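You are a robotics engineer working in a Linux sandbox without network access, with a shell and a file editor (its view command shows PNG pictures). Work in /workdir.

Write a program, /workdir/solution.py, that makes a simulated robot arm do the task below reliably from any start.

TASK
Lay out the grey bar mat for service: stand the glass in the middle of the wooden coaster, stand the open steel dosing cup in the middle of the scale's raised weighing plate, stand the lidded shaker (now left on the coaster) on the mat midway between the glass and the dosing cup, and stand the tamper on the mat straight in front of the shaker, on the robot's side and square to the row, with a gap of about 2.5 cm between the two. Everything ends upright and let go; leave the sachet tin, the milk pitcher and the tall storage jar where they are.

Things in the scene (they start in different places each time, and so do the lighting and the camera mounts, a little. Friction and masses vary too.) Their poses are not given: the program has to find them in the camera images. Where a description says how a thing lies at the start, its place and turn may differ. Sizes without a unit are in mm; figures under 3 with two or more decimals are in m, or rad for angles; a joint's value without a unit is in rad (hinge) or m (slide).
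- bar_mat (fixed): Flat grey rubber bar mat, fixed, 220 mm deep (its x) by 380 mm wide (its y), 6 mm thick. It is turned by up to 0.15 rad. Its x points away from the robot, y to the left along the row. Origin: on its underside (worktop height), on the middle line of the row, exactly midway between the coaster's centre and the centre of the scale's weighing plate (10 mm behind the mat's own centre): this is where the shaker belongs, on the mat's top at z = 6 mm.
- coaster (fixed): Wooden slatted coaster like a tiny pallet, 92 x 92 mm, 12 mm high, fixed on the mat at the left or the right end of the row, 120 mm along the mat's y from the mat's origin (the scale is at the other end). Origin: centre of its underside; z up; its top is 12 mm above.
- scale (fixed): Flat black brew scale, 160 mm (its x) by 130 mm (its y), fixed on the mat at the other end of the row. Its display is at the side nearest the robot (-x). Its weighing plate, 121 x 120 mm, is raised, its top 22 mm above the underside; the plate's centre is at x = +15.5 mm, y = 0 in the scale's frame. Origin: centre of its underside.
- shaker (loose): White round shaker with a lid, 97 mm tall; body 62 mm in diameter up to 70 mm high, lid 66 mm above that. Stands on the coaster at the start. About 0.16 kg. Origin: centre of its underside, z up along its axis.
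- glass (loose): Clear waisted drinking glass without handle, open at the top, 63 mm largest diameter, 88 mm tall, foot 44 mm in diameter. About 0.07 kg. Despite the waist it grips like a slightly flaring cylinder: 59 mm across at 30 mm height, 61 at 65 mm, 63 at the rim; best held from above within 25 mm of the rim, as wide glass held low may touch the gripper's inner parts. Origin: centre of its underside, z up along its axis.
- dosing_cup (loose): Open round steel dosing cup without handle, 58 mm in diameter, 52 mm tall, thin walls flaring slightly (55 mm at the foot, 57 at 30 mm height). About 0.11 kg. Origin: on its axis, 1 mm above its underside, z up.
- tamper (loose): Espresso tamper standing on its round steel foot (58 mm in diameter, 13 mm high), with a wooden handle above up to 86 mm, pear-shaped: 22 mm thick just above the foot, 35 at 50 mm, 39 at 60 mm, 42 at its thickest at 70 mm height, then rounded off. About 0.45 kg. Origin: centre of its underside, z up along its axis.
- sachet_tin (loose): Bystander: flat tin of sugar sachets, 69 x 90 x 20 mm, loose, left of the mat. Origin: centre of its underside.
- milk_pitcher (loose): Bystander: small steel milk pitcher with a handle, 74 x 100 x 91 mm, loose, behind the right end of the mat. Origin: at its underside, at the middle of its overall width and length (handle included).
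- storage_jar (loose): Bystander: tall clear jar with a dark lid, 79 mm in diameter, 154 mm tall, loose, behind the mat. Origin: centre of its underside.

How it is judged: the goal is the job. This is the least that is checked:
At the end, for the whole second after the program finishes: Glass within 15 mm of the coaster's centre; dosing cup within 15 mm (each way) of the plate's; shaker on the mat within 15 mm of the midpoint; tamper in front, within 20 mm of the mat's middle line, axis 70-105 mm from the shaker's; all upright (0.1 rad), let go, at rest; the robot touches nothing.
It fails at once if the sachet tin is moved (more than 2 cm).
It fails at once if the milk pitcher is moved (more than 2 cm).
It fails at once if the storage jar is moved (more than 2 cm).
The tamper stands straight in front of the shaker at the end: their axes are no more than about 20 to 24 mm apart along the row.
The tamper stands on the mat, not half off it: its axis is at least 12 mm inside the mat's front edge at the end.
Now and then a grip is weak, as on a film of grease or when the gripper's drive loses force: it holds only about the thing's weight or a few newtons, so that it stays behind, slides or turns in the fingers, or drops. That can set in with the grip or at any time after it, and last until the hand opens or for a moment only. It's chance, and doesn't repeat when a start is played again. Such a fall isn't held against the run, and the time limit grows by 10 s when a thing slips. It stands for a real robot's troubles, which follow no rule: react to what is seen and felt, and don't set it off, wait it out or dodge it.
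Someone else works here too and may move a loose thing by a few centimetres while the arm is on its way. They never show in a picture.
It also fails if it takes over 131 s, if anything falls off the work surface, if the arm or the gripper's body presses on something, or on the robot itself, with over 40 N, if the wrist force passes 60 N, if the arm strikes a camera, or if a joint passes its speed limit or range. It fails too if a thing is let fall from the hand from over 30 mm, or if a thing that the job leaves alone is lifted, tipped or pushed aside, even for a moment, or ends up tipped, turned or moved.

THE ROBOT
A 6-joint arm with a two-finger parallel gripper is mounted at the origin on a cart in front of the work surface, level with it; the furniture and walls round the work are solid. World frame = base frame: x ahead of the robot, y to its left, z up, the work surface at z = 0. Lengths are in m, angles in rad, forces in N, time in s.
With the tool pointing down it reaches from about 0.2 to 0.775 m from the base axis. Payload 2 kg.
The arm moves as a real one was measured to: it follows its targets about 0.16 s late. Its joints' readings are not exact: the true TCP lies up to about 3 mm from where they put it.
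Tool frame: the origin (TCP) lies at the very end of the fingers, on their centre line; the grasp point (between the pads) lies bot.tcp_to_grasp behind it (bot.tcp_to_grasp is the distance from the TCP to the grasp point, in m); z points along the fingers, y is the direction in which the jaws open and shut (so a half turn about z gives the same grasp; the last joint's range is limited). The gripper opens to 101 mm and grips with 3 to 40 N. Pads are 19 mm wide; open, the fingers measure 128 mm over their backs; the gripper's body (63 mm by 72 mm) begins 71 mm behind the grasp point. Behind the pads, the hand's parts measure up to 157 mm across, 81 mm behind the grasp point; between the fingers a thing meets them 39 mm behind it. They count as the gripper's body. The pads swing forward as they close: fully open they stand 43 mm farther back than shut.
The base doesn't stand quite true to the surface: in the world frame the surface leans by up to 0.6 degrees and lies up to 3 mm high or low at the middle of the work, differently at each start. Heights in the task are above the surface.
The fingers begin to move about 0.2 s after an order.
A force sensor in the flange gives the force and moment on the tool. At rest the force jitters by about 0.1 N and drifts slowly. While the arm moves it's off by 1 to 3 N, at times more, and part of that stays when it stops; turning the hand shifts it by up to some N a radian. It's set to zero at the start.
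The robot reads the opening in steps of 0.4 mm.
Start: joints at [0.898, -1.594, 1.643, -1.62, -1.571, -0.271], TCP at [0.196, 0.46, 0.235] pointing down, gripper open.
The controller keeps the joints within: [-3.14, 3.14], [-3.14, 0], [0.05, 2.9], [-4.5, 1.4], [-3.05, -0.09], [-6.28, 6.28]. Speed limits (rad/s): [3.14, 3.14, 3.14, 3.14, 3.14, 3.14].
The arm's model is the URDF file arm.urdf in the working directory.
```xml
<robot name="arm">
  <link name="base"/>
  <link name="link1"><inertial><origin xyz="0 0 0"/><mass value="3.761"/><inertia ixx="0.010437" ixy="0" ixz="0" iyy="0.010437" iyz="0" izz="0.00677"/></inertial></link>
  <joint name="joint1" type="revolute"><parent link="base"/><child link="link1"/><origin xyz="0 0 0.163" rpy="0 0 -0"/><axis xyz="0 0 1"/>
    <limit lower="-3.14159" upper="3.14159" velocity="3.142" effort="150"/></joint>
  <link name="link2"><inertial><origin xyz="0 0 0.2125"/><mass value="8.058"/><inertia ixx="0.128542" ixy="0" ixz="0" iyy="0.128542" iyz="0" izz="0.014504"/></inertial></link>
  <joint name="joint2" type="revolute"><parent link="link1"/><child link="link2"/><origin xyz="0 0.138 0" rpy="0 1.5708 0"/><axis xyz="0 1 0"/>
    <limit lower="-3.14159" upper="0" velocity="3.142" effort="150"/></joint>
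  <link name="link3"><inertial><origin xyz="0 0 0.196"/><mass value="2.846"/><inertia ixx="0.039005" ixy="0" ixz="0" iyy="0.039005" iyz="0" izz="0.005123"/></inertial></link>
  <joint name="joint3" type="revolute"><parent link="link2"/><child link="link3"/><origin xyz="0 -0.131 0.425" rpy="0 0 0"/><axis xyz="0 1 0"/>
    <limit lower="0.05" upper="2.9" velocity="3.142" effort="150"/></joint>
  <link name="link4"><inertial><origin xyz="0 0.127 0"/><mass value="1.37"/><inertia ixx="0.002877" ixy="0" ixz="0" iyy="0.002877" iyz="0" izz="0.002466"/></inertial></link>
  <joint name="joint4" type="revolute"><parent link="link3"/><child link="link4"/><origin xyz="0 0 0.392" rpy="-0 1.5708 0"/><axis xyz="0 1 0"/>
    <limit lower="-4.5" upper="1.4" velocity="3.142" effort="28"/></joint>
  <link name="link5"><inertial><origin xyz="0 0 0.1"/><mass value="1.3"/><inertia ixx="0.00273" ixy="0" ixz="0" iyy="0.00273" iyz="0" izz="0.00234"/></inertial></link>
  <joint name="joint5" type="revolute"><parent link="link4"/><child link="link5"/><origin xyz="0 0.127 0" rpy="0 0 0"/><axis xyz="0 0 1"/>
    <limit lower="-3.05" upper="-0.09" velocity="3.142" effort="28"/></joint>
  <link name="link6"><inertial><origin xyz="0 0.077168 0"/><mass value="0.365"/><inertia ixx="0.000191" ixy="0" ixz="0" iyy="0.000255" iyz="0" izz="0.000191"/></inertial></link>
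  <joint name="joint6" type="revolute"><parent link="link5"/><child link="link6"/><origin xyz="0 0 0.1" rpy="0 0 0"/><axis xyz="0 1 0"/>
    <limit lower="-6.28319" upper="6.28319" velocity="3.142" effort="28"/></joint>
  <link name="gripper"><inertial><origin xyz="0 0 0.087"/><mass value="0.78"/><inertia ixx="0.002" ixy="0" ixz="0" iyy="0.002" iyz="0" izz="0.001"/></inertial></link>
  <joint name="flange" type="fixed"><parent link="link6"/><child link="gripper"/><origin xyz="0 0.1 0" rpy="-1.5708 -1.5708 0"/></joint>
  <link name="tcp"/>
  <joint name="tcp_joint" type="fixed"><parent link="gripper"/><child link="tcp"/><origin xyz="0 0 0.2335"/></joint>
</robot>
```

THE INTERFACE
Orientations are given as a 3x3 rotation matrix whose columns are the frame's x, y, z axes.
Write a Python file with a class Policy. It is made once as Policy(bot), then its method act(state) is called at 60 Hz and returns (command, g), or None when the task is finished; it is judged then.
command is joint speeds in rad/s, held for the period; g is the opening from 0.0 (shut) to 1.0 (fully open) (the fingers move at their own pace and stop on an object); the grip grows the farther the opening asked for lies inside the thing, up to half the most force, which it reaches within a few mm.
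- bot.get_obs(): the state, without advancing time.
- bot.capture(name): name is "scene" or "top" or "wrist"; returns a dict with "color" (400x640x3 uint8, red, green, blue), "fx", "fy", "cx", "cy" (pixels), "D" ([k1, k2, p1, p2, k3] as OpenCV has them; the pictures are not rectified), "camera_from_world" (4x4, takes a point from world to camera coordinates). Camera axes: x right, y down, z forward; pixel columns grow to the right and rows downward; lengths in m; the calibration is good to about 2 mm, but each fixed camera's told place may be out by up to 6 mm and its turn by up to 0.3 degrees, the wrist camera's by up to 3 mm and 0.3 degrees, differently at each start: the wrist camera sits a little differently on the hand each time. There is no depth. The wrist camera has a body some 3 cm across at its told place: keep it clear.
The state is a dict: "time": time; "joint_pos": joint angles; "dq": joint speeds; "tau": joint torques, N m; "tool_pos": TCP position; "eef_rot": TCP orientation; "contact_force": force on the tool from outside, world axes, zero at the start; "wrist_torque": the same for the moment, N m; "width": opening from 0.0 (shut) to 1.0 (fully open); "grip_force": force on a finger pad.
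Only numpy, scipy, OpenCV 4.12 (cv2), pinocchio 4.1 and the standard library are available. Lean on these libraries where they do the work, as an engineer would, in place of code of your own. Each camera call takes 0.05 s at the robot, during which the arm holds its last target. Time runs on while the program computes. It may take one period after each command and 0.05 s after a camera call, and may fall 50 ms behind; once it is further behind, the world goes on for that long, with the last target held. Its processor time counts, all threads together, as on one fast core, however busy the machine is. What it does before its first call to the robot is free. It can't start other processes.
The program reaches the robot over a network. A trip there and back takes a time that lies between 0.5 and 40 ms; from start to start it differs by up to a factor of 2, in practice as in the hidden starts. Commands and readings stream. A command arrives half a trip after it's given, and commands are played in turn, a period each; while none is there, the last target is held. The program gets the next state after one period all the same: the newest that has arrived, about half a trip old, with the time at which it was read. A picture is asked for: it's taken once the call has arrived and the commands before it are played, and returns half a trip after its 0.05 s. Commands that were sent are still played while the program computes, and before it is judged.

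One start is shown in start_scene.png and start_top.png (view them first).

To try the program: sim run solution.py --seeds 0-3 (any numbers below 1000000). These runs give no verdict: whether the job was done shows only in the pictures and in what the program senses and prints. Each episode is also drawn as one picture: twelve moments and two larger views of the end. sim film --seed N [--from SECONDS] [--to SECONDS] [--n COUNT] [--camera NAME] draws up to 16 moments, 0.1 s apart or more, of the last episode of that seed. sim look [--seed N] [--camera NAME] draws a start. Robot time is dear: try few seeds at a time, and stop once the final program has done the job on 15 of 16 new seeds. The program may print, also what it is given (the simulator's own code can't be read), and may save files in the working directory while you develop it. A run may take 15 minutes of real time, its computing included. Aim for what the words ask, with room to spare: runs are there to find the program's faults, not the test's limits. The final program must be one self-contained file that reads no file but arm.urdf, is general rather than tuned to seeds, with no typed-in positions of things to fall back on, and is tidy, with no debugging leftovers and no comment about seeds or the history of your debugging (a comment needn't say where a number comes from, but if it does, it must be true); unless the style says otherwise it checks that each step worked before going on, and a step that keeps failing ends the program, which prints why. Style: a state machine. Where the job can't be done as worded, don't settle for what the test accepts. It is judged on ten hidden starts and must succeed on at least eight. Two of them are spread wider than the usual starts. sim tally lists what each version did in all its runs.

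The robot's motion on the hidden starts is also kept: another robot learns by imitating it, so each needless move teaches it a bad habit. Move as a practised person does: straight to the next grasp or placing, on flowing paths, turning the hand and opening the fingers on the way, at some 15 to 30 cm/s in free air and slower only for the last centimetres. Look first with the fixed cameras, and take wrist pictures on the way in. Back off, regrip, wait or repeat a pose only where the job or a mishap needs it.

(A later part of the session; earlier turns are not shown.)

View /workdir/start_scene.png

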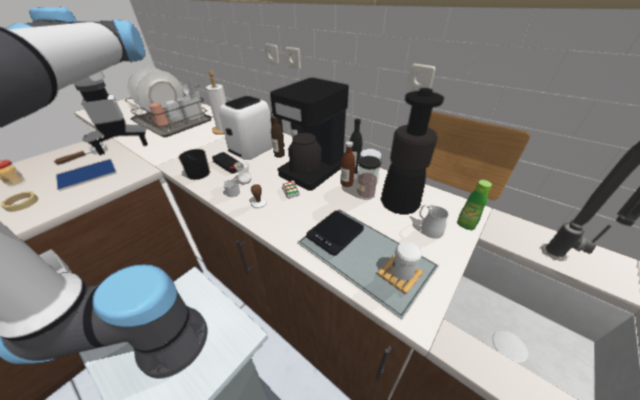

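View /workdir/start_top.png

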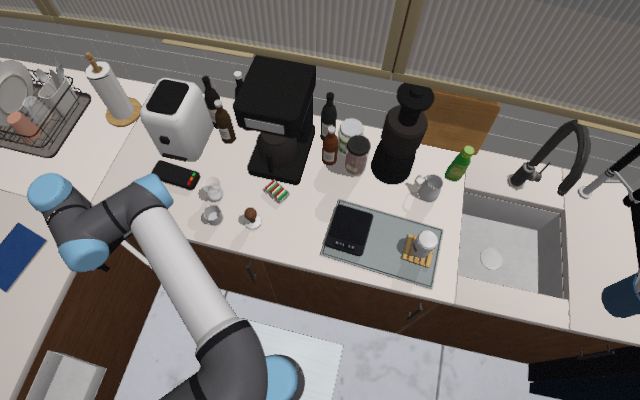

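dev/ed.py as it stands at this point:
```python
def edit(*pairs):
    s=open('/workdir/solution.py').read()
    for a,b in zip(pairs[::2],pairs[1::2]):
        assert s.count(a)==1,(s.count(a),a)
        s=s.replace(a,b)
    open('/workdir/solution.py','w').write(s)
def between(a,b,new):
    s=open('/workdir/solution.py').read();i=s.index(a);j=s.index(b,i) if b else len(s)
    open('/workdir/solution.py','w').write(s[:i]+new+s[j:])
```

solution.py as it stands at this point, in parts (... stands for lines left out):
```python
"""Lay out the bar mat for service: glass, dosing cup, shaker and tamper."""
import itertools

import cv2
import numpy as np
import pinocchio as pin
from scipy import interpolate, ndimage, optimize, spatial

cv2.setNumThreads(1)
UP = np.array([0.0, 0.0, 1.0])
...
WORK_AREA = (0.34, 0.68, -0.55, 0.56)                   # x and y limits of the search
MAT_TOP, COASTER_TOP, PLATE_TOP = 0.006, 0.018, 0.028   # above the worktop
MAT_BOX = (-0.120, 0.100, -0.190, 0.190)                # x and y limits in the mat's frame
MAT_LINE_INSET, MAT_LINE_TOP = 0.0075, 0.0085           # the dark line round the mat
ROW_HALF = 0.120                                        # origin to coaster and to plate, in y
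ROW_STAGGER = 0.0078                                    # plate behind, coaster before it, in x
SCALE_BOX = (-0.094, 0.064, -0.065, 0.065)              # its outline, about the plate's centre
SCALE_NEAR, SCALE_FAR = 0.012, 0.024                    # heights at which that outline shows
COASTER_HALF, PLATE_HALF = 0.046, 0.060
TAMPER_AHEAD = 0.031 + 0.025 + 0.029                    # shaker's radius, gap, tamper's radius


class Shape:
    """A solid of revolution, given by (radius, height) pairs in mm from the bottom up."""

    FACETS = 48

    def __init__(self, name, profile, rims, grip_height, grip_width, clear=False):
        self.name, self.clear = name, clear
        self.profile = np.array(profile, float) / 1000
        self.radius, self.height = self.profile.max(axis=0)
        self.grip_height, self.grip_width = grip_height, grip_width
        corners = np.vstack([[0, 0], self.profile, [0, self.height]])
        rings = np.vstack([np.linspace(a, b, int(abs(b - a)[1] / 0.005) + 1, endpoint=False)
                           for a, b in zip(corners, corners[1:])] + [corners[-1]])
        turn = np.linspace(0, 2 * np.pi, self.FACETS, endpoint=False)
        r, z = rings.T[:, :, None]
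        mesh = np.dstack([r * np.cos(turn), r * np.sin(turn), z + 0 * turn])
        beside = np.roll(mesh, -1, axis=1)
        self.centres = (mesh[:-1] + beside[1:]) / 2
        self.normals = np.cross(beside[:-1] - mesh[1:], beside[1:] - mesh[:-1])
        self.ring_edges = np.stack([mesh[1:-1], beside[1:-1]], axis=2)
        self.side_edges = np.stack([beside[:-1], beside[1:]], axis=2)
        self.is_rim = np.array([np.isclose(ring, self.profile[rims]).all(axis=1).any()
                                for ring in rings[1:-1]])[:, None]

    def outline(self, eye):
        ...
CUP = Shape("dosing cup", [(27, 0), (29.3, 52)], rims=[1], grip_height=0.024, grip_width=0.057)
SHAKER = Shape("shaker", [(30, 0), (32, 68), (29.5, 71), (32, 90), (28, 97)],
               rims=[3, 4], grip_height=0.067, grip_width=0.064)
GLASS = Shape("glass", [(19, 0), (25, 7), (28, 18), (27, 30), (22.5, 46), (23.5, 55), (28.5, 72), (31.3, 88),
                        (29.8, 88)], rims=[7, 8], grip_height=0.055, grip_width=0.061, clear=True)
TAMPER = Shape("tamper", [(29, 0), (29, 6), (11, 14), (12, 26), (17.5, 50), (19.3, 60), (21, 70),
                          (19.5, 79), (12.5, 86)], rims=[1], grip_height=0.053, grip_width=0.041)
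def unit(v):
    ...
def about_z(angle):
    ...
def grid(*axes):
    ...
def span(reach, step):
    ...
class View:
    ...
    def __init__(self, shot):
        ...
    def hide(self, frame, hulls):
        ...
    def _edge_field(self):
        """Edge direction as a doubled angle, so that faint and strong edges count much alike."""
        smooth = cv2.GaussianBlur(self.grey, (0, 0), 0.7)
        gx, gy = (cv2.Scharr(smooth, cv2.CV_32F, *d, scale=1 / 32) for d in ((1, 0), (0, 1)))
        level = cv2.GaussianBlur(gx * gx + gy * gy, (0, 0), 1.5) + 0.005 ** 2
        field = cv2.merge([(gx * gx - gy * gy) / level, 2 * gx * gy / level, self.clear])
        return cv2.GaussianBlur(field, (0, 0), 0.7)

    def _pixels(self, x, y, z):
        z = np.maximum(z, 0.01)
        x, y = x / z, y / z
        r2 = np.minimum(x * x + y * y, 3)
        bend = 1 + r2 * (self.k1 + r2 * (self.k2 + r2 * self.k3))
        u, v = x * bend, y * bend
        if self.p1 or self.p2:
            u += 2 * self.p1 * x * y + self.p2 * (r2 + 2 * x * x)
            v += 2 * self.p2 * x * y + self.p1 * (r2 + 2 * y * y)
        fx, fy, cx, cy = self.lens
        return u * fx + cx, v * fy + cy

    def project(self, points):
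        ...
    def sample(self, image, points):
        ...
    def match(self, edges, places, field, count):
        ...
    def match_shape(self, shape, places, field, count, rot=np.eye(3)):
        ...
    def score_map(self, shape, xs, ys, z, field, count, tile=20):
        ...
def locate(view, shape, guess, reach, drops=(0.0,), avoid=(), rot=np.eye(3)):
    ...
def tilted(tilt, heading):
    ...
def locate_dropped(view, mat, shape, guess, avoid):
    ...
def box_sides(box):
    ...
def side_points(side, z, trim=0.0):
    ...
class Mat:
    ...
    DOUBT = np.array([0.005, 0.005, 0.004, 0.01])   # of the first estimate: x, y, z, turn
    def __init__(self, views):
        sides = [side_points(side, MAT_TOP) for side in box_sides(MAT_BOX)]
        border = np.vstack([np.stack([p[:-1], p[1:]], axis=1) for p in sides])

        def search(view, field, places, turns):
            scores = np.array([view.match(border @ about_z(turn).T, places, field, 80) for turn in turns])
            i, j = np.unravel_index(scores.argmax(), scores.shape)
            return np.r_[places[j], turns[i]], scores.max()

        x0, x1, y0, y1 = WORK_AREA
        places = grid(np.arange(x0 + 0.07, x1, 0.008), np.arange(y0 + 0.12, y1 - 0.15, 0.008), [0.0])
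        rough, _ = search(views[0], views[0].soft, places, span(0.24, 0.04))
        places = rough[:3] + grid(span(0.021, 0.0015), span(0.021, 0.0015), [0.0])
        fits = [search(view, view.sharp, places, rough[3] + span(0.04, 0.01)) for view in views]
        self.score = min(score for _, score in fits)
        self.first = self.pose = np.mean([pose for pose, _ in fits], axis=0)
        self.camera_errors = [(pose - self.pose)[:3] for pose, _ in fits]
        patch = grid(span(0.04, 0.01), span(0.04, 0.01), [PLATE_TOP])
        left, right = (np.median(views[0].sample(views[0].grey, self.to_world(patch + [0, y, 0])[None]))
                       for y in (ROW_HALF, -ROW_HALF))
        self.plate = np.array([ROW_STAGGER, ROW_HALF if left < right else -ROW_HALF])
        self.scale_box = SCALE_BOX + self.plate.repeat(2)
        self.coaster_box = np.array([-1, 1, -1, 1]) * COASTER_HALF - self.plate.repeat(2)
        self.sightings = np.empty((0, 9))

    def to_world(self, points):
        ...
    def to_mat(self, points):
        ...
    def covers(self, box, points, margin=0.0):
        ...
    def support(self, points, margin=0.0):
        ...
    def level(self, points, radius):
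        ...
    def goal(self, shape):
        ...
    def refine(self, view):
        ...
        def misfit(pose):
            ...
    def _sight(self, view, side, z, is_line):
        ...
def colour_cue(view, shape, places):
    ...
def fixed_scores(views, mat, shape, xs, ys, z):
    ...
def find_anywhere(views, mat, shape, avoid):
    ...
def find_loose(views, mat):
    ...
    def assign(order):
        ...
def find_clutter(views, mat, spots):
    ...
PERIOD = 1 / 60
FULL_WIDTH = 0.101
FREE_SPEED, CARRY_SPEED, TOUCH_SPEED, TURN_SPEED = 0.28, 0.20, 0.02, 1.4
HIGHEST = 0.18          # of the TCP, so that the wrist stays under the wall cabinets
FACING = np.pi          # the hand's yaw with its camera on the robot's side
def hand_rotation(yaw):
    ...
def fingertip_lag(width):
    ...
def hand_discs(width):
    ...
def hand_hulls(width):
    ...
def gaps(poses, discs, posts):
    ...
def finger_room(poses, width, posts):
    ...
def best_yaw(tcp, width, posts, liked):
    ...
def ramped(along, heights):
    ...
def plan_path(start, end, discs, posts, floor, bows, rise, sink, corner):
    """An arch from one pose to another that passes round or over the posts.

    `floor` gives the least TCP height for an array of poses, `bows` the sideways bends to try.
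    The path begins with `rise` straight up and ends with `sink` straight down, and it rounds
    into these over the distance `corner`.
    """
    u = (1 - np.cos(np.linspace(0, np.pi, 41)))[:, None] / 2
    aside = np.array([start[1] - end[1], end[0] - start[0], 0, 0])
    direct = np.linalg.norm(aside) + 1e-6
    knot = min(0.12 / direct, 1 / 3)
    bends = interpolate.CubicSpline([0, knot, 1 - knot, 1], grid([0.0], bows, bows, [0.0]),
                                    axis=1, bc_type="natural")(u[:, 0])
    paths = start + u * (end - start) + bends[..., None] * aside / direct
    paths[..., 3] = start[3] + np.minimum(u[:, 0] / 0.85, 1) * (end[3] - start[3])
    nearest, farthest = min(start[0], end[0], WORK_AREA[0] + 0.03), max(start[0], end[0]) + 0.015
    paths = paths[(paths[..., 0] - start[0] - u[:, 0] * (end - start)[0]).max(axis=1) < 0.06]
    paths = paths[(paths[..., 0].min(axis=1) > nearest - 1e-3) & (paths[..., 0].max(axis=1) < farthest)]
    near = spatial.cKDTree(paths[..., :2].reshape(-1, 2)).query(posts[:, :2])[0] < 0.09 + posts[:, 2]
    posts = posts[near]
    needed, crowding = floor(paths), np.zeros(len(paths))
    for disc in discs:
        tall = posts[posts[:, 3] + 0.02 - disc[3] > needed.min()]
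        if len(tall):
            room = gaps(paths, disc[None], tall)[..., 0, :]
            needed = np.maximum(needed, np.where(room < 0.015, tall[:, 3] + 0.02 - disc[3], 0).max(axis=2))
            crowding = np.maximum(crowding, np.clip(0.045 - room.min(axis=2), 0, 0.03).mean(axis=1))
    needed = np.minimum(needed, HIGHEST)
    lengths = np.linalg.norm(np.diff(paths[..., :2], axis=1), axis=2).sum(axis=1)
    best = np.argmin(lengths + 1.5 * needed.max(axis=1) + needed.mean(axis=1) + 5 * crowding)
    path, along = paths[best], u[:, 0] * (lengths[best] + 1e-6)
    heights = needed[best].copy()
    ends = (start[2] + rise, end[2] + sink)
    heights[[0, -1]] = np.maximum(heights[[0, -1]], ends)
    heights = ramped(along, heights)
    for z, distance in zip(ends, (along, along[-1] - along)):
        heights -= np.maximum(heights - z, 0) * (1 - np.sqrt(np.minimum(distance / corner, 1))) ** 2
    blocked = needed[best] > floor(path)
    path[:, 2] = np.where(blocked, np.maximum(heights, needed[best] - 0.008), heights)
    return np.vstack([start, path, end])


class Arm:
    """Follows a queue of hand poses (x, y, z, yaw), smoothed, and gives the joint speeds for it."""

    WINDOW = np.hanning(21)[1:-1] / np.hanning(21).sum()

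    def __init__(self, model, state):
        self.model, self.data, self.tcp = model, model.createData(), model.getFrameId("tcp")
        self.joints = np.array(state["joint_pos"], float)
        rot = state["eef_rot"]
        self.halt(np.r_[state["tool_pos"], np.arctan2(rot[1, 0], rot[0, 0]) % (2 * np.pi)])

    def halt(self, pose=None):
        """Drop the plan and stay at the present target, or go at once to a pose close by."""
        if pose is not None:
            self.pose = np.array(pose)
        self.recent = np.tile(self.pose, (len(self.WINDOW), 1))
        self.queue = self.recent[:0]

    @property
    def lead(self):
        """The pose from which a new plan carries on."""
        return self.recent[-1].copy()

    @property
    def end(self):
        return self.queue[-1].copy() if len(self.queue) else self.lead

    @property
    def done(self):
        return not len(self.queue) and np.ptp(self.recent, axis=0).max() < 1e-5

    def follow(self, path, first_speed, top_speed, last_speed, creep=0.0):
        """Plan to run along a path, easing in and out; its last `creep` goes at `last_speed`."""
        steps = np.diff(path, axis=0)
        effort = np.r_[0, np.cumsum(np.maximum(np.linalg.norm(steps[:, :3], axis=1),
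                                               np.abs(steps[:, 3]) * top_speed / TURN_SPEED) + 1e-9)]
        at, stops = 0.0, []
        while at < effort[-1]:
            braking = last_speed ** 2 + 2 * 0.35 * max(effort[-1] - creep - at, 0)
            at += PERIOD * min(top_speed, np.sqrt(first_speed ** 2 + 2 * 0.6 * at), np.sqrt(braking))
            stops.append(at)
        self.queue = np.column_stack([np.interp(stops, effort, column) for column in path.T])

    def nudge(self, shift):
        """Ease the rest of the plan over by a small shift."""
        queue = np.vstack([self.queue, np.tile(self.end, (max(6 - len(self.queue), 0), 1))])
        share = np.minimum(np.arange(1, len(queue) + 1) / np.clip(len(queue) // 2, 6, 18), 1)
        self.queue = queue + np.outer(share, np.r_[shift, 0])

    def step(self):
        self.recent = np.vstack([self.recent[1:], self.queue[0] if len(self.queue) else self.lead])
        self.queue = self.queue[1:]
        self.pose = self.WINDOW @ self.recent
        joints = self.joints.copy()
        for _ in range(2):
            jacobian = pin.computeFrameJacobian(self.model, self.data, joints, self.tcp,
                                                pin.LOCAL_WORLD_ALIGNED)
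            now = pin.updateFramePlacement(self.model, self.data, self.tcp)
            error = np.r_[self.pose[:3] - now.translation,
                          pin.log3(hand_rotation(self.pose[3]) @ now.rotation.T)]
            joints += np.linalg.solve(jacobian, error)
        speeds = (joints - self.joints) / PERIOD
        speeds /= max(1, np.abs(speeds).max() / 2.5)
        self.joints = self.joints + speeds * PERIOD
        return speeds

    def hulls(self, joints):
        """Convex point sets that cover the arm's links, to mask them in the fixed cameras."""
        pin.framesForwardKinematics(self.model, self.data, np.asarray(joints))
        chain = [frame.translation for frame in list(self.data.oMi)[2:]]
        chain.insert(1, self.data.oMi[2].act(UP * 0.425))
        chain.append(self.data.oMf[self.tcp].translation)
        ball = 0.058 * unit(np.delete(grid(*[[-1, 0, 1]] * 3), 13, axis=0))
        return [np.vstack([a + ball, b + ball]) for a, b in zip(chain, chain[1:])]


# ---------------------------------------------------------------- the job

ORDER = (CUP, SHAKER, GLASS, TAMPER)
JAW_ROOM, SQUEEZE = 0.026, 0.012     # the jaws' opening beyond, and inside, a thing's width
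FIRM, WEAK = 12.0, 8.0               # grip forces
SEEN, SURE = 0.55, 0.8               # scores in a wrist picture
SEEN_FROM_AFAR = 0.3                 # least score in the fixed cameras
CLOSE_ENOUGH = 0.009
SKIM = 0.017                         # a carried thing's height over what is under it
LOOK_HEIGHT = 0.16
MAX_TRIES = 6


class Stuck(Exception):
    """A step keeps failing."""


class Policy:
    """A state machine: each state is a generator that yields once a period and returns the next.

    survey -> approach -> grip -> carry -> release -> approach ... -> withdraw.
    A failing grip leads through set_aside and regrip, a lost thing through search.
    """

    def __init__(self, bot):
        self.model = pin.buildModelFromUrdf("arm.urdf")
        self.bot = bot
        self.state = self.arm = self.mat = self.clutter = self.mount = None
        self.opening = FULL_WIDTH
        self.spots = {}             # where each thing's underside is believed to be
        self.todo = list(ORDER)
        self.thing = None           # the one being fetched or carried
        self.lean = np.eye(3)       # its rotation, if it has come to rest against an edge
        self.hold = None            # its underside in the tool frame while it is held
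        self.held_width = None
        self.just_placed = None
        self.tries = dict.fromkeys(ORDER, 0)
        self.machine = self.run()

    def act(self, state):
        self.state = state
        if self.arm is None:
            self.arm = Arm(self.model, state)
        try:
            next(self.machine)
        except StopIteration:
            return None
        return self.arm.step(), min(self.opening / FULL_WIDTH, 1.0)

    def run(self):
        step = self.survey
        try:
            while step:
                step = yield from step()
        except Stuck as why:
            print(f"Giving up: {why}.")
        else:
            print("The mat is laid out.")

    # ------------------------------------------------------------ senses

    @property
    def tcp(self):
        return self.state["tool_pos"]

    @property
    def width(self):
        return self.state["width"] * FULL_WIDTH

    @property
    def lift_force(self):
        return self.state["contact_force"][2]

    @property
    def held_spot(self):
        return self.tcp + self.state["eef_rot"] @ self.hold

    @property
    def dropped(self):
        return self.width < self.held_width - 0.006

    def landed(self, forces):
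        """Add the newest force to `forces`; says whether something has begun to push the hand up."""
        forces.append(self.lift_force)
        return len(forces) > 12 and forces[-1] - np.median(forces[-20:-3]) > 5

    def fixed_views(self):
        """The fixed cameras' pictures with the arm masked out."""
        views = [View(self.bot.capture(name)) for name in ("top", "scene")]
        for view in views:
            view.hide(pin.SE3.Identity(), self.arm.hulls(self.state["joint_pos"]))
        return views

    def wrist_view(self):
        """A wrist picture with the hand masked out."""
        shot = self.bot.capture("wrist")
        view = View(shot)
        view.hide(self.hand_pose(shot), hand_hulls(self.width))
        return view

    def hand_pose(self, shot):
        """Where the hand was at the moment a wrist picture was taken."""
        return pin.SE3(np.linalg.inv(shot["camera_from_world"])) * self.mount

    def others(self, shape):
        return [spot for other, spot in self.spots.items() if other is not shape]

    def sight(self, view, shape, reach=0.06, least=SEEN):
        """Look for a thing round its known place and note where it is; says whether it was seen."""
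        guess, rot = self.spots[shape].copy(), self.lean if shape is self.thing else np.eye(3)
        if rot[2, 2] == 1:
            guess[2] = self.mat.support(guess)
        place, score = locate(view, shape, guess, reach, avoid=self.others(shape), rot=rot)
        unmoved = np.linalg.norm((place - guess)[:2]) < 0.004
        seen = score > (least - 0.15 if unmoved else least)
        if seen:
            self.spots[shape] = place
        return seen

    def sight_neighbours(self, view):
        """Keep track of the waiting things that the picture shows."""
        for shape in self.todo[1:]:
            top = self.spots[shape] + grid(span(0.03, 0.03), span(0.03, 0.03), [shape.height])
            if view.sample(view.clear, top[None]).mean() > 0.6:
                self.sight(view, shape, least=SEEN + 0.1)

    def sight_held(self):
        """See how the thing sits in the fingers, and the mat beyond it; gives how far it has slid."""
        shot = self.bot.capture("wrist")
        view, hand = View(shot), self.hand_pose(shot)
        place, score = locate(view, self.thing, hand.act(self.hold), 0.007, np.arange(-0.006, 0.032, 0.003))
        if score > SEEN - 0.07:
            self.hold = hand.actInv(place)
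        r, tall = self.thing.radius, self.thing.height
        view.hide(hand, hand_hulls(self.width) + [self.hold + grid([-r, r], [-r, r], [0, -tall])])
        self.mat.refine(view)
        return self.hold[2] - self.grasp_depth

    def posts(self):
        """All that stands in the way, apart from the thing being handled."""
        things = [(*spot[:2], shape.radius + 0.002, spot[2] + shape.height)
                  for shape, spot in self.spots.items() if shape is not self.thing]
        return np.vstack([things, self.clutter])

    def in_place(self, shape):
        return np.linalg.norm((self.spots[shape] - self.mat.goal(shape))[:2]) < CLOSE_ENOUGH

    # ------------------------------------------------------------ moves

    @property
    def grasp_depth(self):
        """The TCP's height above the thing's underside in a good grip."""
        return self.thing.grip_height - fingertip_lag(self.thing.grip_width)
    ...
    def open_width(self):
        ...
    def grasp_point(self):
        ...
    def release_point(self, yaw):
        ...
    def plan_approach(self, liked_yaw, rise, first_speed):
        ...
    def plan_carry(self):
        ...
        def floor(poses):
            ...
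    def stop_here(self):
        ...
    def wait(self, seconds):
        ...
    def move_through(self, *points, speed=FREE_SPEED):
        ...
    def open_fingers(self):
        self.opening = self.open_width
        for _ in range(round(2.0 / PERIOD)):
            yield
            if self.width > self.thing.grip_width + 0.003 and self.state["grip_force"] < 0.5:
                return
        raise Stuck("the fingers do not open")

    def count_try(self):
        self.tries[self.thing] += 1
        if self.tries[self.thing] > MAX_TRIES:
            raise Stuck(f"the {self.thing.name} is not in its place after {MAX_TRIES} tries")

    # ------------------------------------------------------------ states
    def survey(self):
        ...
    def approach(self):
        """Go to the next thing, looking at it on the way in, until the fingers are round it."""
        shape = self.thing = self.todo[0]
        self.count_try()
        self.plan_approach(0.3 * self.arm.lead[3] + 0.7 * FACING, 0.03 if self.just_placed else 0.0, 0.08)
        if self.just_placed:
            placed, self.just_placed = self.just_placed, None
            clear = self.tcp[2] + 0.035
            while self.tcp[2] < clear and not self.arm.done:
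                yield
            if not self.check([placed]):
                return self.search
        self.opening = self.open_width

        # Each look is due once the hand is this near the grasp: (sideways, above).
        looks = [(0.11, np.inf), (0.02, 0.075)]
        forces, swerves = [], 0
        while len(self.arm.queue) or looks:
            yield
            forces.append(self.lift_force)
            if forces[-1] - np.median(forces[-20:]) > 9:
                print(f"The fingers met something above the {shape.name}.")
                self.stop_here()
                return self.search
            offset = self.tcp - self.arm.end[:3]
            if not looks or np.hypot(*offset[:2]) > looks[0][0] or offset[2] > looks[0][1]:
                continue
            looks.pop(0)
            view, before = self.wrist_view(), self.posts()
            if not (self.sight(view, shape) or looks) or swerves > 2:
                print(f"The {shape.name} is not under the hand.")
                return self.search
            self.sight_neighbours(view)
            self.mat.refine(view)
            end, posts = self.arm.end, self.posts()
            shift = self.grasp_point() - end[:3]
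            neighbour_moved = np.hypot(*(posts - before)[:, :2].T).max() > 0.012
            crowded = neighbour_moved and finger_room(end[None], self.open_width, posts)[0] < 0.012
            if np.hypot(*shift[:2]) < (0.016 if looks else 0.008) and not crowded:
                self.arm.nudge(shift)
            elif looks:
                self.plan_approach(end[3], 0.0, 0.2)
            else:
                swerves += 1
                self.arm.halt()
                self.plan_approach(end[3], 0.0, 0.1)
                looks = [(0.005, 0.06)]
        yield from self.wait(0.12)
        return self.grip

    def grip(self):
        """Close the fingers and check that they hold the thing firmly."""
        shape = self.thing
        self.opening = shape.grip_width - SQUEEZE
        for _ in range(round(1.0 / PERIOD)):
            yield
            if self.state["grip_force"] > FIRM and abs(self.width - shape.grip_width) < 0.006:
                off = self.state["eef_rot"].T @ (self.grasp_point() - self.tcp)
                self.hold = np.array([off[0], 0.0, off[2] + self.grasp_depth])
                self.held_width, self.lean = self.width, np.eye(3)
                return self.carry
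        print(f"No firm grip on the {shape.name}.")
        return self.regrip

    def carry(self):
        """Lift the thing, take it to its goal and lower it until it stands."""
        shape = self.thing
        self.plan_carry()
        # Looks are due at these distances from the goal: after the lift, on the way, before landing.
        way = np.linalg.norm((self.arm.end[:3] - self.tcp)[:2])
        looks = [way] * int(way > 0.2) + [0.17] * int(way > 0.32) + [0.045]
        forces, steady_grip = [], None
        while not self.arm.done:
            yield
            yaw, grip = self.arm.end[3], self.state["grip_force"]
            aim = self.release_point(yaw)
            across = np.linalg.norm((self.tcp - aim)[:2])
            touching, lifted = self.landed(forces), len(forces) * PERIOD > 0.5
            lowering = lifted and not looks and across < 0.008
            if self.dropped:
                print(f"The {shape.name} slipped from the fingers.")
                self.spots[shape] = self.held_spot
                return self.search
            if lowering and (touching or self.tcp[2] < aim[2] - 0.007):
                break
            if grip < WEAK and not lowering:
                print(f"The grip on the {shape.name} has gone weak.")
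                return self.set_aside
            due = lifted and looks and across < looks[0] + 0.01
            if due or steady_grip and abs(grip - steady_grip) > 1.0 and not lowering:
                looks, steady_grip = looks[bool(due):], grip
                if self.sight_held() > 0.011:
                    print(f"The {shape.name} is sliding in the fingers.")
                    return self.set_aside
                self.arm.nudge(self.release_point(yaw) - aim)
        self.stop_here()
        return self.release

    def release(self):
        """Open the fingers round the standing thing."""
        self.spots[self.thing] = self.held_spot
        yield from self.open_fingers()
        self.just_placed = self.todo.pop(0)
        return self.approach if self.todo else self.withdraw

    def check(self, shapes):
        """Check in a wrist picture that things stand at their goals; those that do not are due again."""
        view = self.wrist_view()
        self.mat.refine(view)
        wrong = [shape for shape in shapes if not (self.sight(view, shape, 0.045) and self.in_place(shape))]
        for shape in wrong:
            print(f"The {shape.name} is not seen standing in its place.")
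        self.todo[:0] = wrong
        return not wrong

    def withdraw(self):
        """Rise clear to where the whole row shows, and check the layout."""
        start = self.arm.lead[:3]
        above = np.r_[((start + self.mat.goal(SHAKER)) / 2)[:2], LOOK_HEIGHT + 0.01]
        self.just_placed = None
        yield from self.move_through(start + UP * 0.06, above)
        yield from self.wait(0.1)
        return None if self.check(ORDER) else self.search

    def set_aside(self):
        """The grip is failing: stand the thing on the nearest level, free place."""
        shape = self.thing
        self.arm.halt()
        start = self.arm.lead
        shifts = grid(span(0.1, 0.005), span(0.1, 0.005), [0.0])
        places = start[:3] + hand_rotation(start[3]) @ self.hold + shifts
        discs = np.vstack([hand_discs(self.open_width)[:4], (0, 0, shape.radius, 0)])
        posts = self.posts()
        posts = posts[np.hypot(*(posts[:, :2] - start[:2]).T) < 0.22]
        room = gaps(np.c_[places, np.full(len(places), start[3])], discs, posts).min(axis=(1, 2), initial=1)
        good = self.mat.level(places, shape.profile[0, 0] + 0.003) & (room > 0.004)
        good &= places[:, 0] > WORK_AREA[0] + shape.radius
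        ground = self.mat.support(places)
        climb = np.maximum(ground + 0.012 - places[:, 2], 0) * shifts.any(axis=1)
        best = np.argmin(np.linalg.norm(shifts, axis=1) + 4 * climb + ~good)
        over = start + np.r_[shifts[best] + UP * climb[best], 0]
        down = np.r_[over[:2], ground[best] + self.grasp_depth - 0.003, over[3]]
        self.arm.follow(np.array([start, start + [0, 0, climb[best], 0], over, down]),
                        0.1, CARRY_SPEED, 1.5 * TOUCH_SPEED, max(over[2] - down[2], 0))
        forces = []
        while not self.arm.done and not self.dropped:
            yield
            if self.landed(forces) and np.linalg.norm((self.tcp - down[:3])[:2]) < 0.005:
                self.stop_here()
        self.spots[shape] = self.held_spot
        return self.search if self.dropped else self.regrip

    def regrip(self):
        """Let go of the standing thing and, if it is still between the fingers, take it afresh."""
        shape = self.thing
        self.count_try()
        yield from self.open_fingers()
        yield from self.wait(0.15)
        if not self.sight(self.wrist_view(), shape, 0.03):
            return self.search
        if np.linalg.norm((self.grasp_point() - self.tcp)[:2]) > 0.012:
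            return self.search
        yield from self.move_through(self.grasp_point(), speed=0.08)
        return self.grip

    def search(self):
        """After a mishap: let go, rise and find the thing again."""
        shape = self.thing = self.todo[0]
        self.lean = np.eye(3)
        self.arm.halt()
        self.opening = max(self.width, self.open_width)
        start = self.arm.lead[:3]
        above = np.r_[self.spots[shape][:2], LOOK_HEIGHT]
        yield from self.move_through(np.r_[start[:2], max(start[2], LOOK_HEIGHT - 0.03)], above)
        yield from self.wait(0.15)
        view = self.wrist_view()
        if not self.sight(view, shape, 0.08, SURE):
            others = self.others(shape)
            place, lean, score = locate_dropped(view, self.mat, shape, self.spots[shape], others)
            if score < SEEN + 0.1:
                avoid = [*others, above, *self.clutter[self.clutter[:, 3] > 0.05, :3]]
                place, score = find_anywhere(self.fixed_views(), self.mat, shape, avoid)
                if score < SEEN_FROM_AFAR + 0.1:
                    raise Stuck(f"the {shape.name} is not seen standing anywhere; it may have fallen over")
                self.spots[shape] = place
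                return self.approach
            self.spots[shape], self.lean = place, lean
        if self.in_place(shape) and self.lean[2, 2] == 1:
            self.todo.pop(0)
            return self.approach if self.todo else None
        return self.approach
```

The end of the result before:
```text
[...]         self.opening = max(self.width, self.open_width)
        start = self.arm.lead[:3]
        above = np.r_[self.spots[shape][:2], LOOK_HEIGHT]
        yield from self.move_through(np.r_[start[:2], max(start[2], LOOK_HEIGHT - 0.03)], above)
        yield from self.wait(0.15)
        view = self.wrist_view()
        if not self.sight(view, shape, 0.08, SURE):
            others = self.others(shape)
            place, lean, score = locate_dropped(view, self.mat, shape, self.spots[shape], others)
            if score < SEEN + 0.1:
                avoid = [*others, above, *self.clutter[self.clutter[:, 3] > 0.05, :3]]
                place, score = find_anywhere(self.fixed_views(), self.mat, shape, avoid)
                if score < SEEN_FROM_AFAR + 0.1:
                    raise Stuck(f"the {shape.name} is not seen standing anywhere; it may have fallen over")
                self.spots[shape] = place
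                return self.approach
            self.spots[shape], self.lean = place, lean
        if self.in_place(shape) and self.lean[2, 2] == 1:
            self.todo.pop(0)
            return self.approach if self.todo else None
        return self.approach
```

```bash
cd /workdir/dev; python3 - <<'E'
from ed import *
between("    def landed(self","    def fixed_views",'''    def pushed_up(self, force):
        """Whether something has just begun to push the hand up with this force."""
        return self.forces[-1] - np.median(list(self.forces)[:-3]) > force

''')
edit('''    @property
    def lift_force(self):
        return self.state["contact_force"][2]

''','',
"import itertools\n","import collections\nimport itertools\n",
"        self.opening = FULL_WIDTH\n","        self.opening = FULL_WIDTH\n        self.forces = collections.deque([0.0] * 20, maxlen=20)     # the latest upward wrist forces\n",
"        self.state = state\n        if","        self.state = state\n        self.forces.append(state[\"contact_force\"][2])\n        if",
"FIRM, WEAK = 12.0, 8.0               # grip forces\n","FIRM, WEAK = 12.0, 8.0               # grip forces\nTOUCH, KNOCK = 5.0, 9.0              # rises in the upward wrist force\n",
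'''        forces, swerves = [], 0
''','''        swerves = 0
''',
'''            forces.append(self.lift_force)
            if forces[-1] - np.median(forces[-20:]) > 9:
                print(f"The fingers met something above the {shape.name}.")
                self.stop_here()
                return self.search
''','''            if self.pushed_up(KNOCK):
                return self.back_off
''',
'''        yield from self.wait(0.12)
        return self.grip
''','''        return self.grip
''',
'''        self.opening = shape.grip_width - SQUEEZE
        for _ in range(round(1.0 / PERIOD)):
            yield
''','''        for tick in range(round(1.1 / PERIOD)):
            if tick * PERIOD > 0.11:    # timed so that the pads touch just after the hand has arrived
                self.opening = shape.grip_width - SQUEEZE
            yield
            if self.width > shape.grip_width + 0.015 and self.pushed_up(KNOCK):
                return self.back_off
''',
'''        forces, steady_grip = [], None
''','''        began, steady_grip = self.state["time"], None
''',
"            touching, lifted = self.landed(forces), len(forces) * PERIOD > 0.5\n","            lifted = self.state[\"time\"] - began > 0.5\n",
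"(touching or self.tcp","(self.pushed_up(TOUCH) or self.tcp",
'''            if due or steady_grip and abs(grip - steady_grip) > 1.0 and not lowering:
                looks, steady_grip = looks[bool(due):], grip
''','''            grip_changed = steady_grip is not None and abs(grip - steady_grip) > 1.0
            if due or (grip_changed and not lowering):
                looks, steady_grip = looks[1:] if due else looks, grip
''',
'''max(over[2] - down[2], 0))
        forces = []
''','''np.clip(over[2] - down[2], 0, 0.035))
''',"if self.landed(forces) and","if self.pushed_up(TOUCH) and",
'''        yield from self.open_fingers()
        self.just_placed = self.todo.pop(0)
        return self.approach if self.todo else self.withdraw

''','''        yield from self.open_fingers()
        return self.next_thing()

''',
'''    def count_try(self):''','''    def next_thing(self):
        self.just_placed = self.todo.pop(0)
        return self.approach if self.todo else self.withdraw

    def count_try(self):''',
'''        if np.linalg.norm((self.grasp_point() - self.tcp)[:2]) > 0.012:
            return self.search
''','''        if np.linalg.norm((self.grasp_point() - self.tcp)[:2]) > 0.012:
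            return self.search
        if self.in_place(shape):
            return self.next_thing()
''',
'''    def search(self):''','''    def back_off(self):
        """The fingers have come down on something: stop pressing."""
        print(f"The fingers met something above the {self.thing.name}.")
        self.stop_here()
        yield
        return self.search

    def search(self):''',
'''    def _pixels(self, x, y, z):
''','''    def _pixels(self, x, y, z):
        """OpenCV's lens model on whole arrays, for searches of millions of points."""
''',
'''    def __init__(self, name, profile''','''    def __init__(self, name, profile''',
'''given by (radius, height) pairs in mm from the bottom up."""''','''given by (radius, height) pairs in mm from the bottom up.

    `rims` are the indices of the pairs that show as sharp rings.
    """''',
"        self.sightings = np.empty((0, 9))\n\n    def to_world","        # Each row: x, y, the ray's two slopes, the edge's normal and distance, assumed height, weight.\n        self.sightings = np.empty((0, 9))\n\n    def to_world",
"a lost thing through search.","a knock or a lost thing through search.")
s=open('../solution.py').read()
i=s.index("    def check(self");j=s.index("    def withdraw");c=s[i:j];s=s[:i]+s[j:]
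k=s.index("    # ------------------------------------------------------------ moves");s=s[:k]+c+s[k:]
open('../solution.py','w').write(s)
E
cd ..; awk 'length>112{print FNR}' solution.py; sim run solution.py --seeds 300-307
```

```text
seed 300: ran (29.71 s, 0.33 s of it while the program computed)
  peaks (forces smoothed over 0.04 s; joint_speed as a share of its limit): {'wrist_N': 17.0, 'joint_speed': 0.6}; upsets: ['glass was moved 15 mm at 2.0 s']
  printed:
    The mat is laid out.
seed 301: ran (25.31 s, 0.88 s of it while the program computed)
  peaks (forces smoothed over 0.04 s; joint_speed as a share of its limit): {'wrist_N': 27.49, 'joint_speed': 0.5}; upsets: ['glass was moved 23 mm at 1.7 s']
  printed:
    The fingers met something above the dosing cup.
    The glass is not under the hand.
    The glass is not under the hand.
    Giving up: the glass is not seen standing anywhere; it may have fallen over.
seed 302: ran (28.77 s, 0.28 s of it while the program computed)
  peaks (forces smoothed over 0.04 s; joint_speed as a share of its limit): {'wrist_N': 20.15, 'joint_speed': 0.58}; upsets: ['glass was moved 35 mm at 1.8 s']
  printed:
    The mat is laid out.
seed 303: ran (27.57 s, 0.29 s of it while the program computed)
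  peaks (forces smoothed over 0.04 s; joint_speed as a share of its limit): {'wrist_N': 27.71, 'joint_speed': 0.5}
  printed:
    The mat is laid out.
seed 304: ran (29.92 s, 0.2 s of it while the program computed)
  peaks (forces smoothed over 0.04 s; joint_speed as a share of its limit): {'wrist_N': 17.58, 'joint_speed': 0.44}
  printed:
    The mat is laid out.
seed 305: ran (30.12 s, 0.54 s of it while the program computed)
  peaks (forces smoothed over 0.04 s; joint_speed as a share of its limit): {'wrist_N': 22.67, 'joint_speed': 0.53}; upsets: ['glass was moved 32 mm at 2.1 s']
  printed:
    The mat is laid out.
seed 306: ran (30.72 s, 0.43 s of it while the program computed)
  peaks (forces smoothed over 0.04 s; joint_speed as a share of its limit): {'wrist_N': 18.02, 'joint_speed': 0.56}; upsets: ['glass was moved 31 mm at 1.7 s']
  printed:
    The mat is laid out.
seed 307: ran (29.71 s, 0.23 s of it while the program computed)
  peaks (forces smoothed over 0.04 s; joint_speed as a share of its limit): {'wrist_N': 17.96, 'joint_speed': 0.51}
  printed:
    The mat is laid out.
seed 300 drawn, picture: /workdir/pics/film_98_300.png
seed 301 drawn, picture: /workdir/pics/film_98_301.png
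seed 302 drawn, picture: /workdir/pics/film_98_302.png
seed 303 drawn, picture: /workdir/pics/film_98_303.png
seed 304 drawn, picture: /workdir/pics/film_98_304.png
seed 305 drawn, picture: /workdir/pics/film_98_305.png
seed 306 drawn, picture: /workdir/pics/film_98_306.png
seed 307 drawn, picture: /workdir/pics/film_98_307.png
8 run
```

View /workdir/pics/film_98_301.png

```bash
cd /workdir; sim film --seed 301 --from 1.5 --to 4.5 --n 16 --camera wrist; ls -t pics | head -1
```

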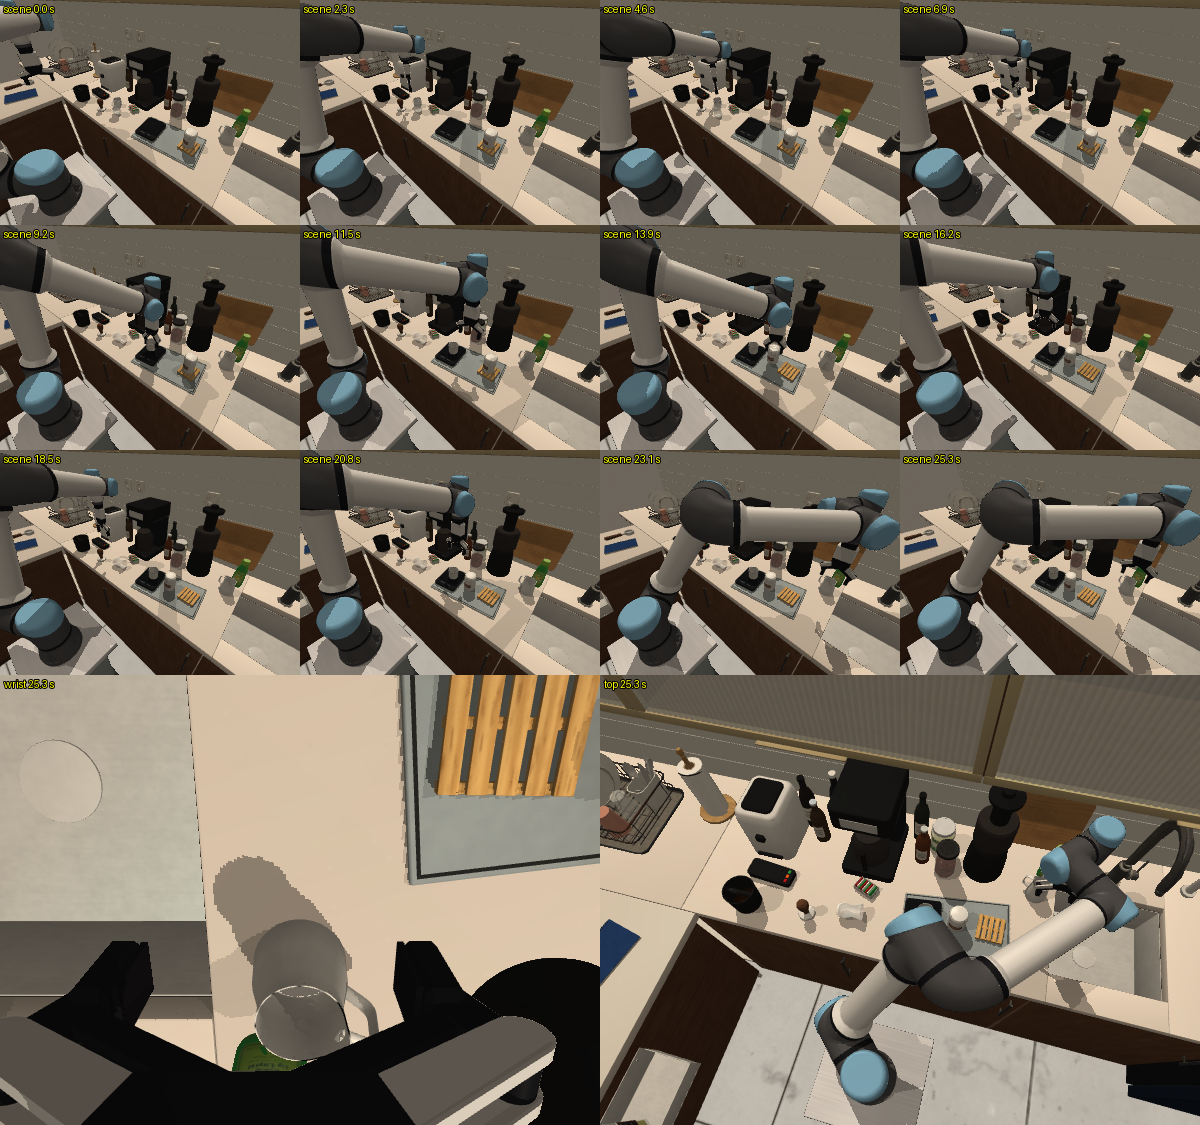

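```text
picture: /workdir/pics/part_1_301.png
part_1_301.png
```

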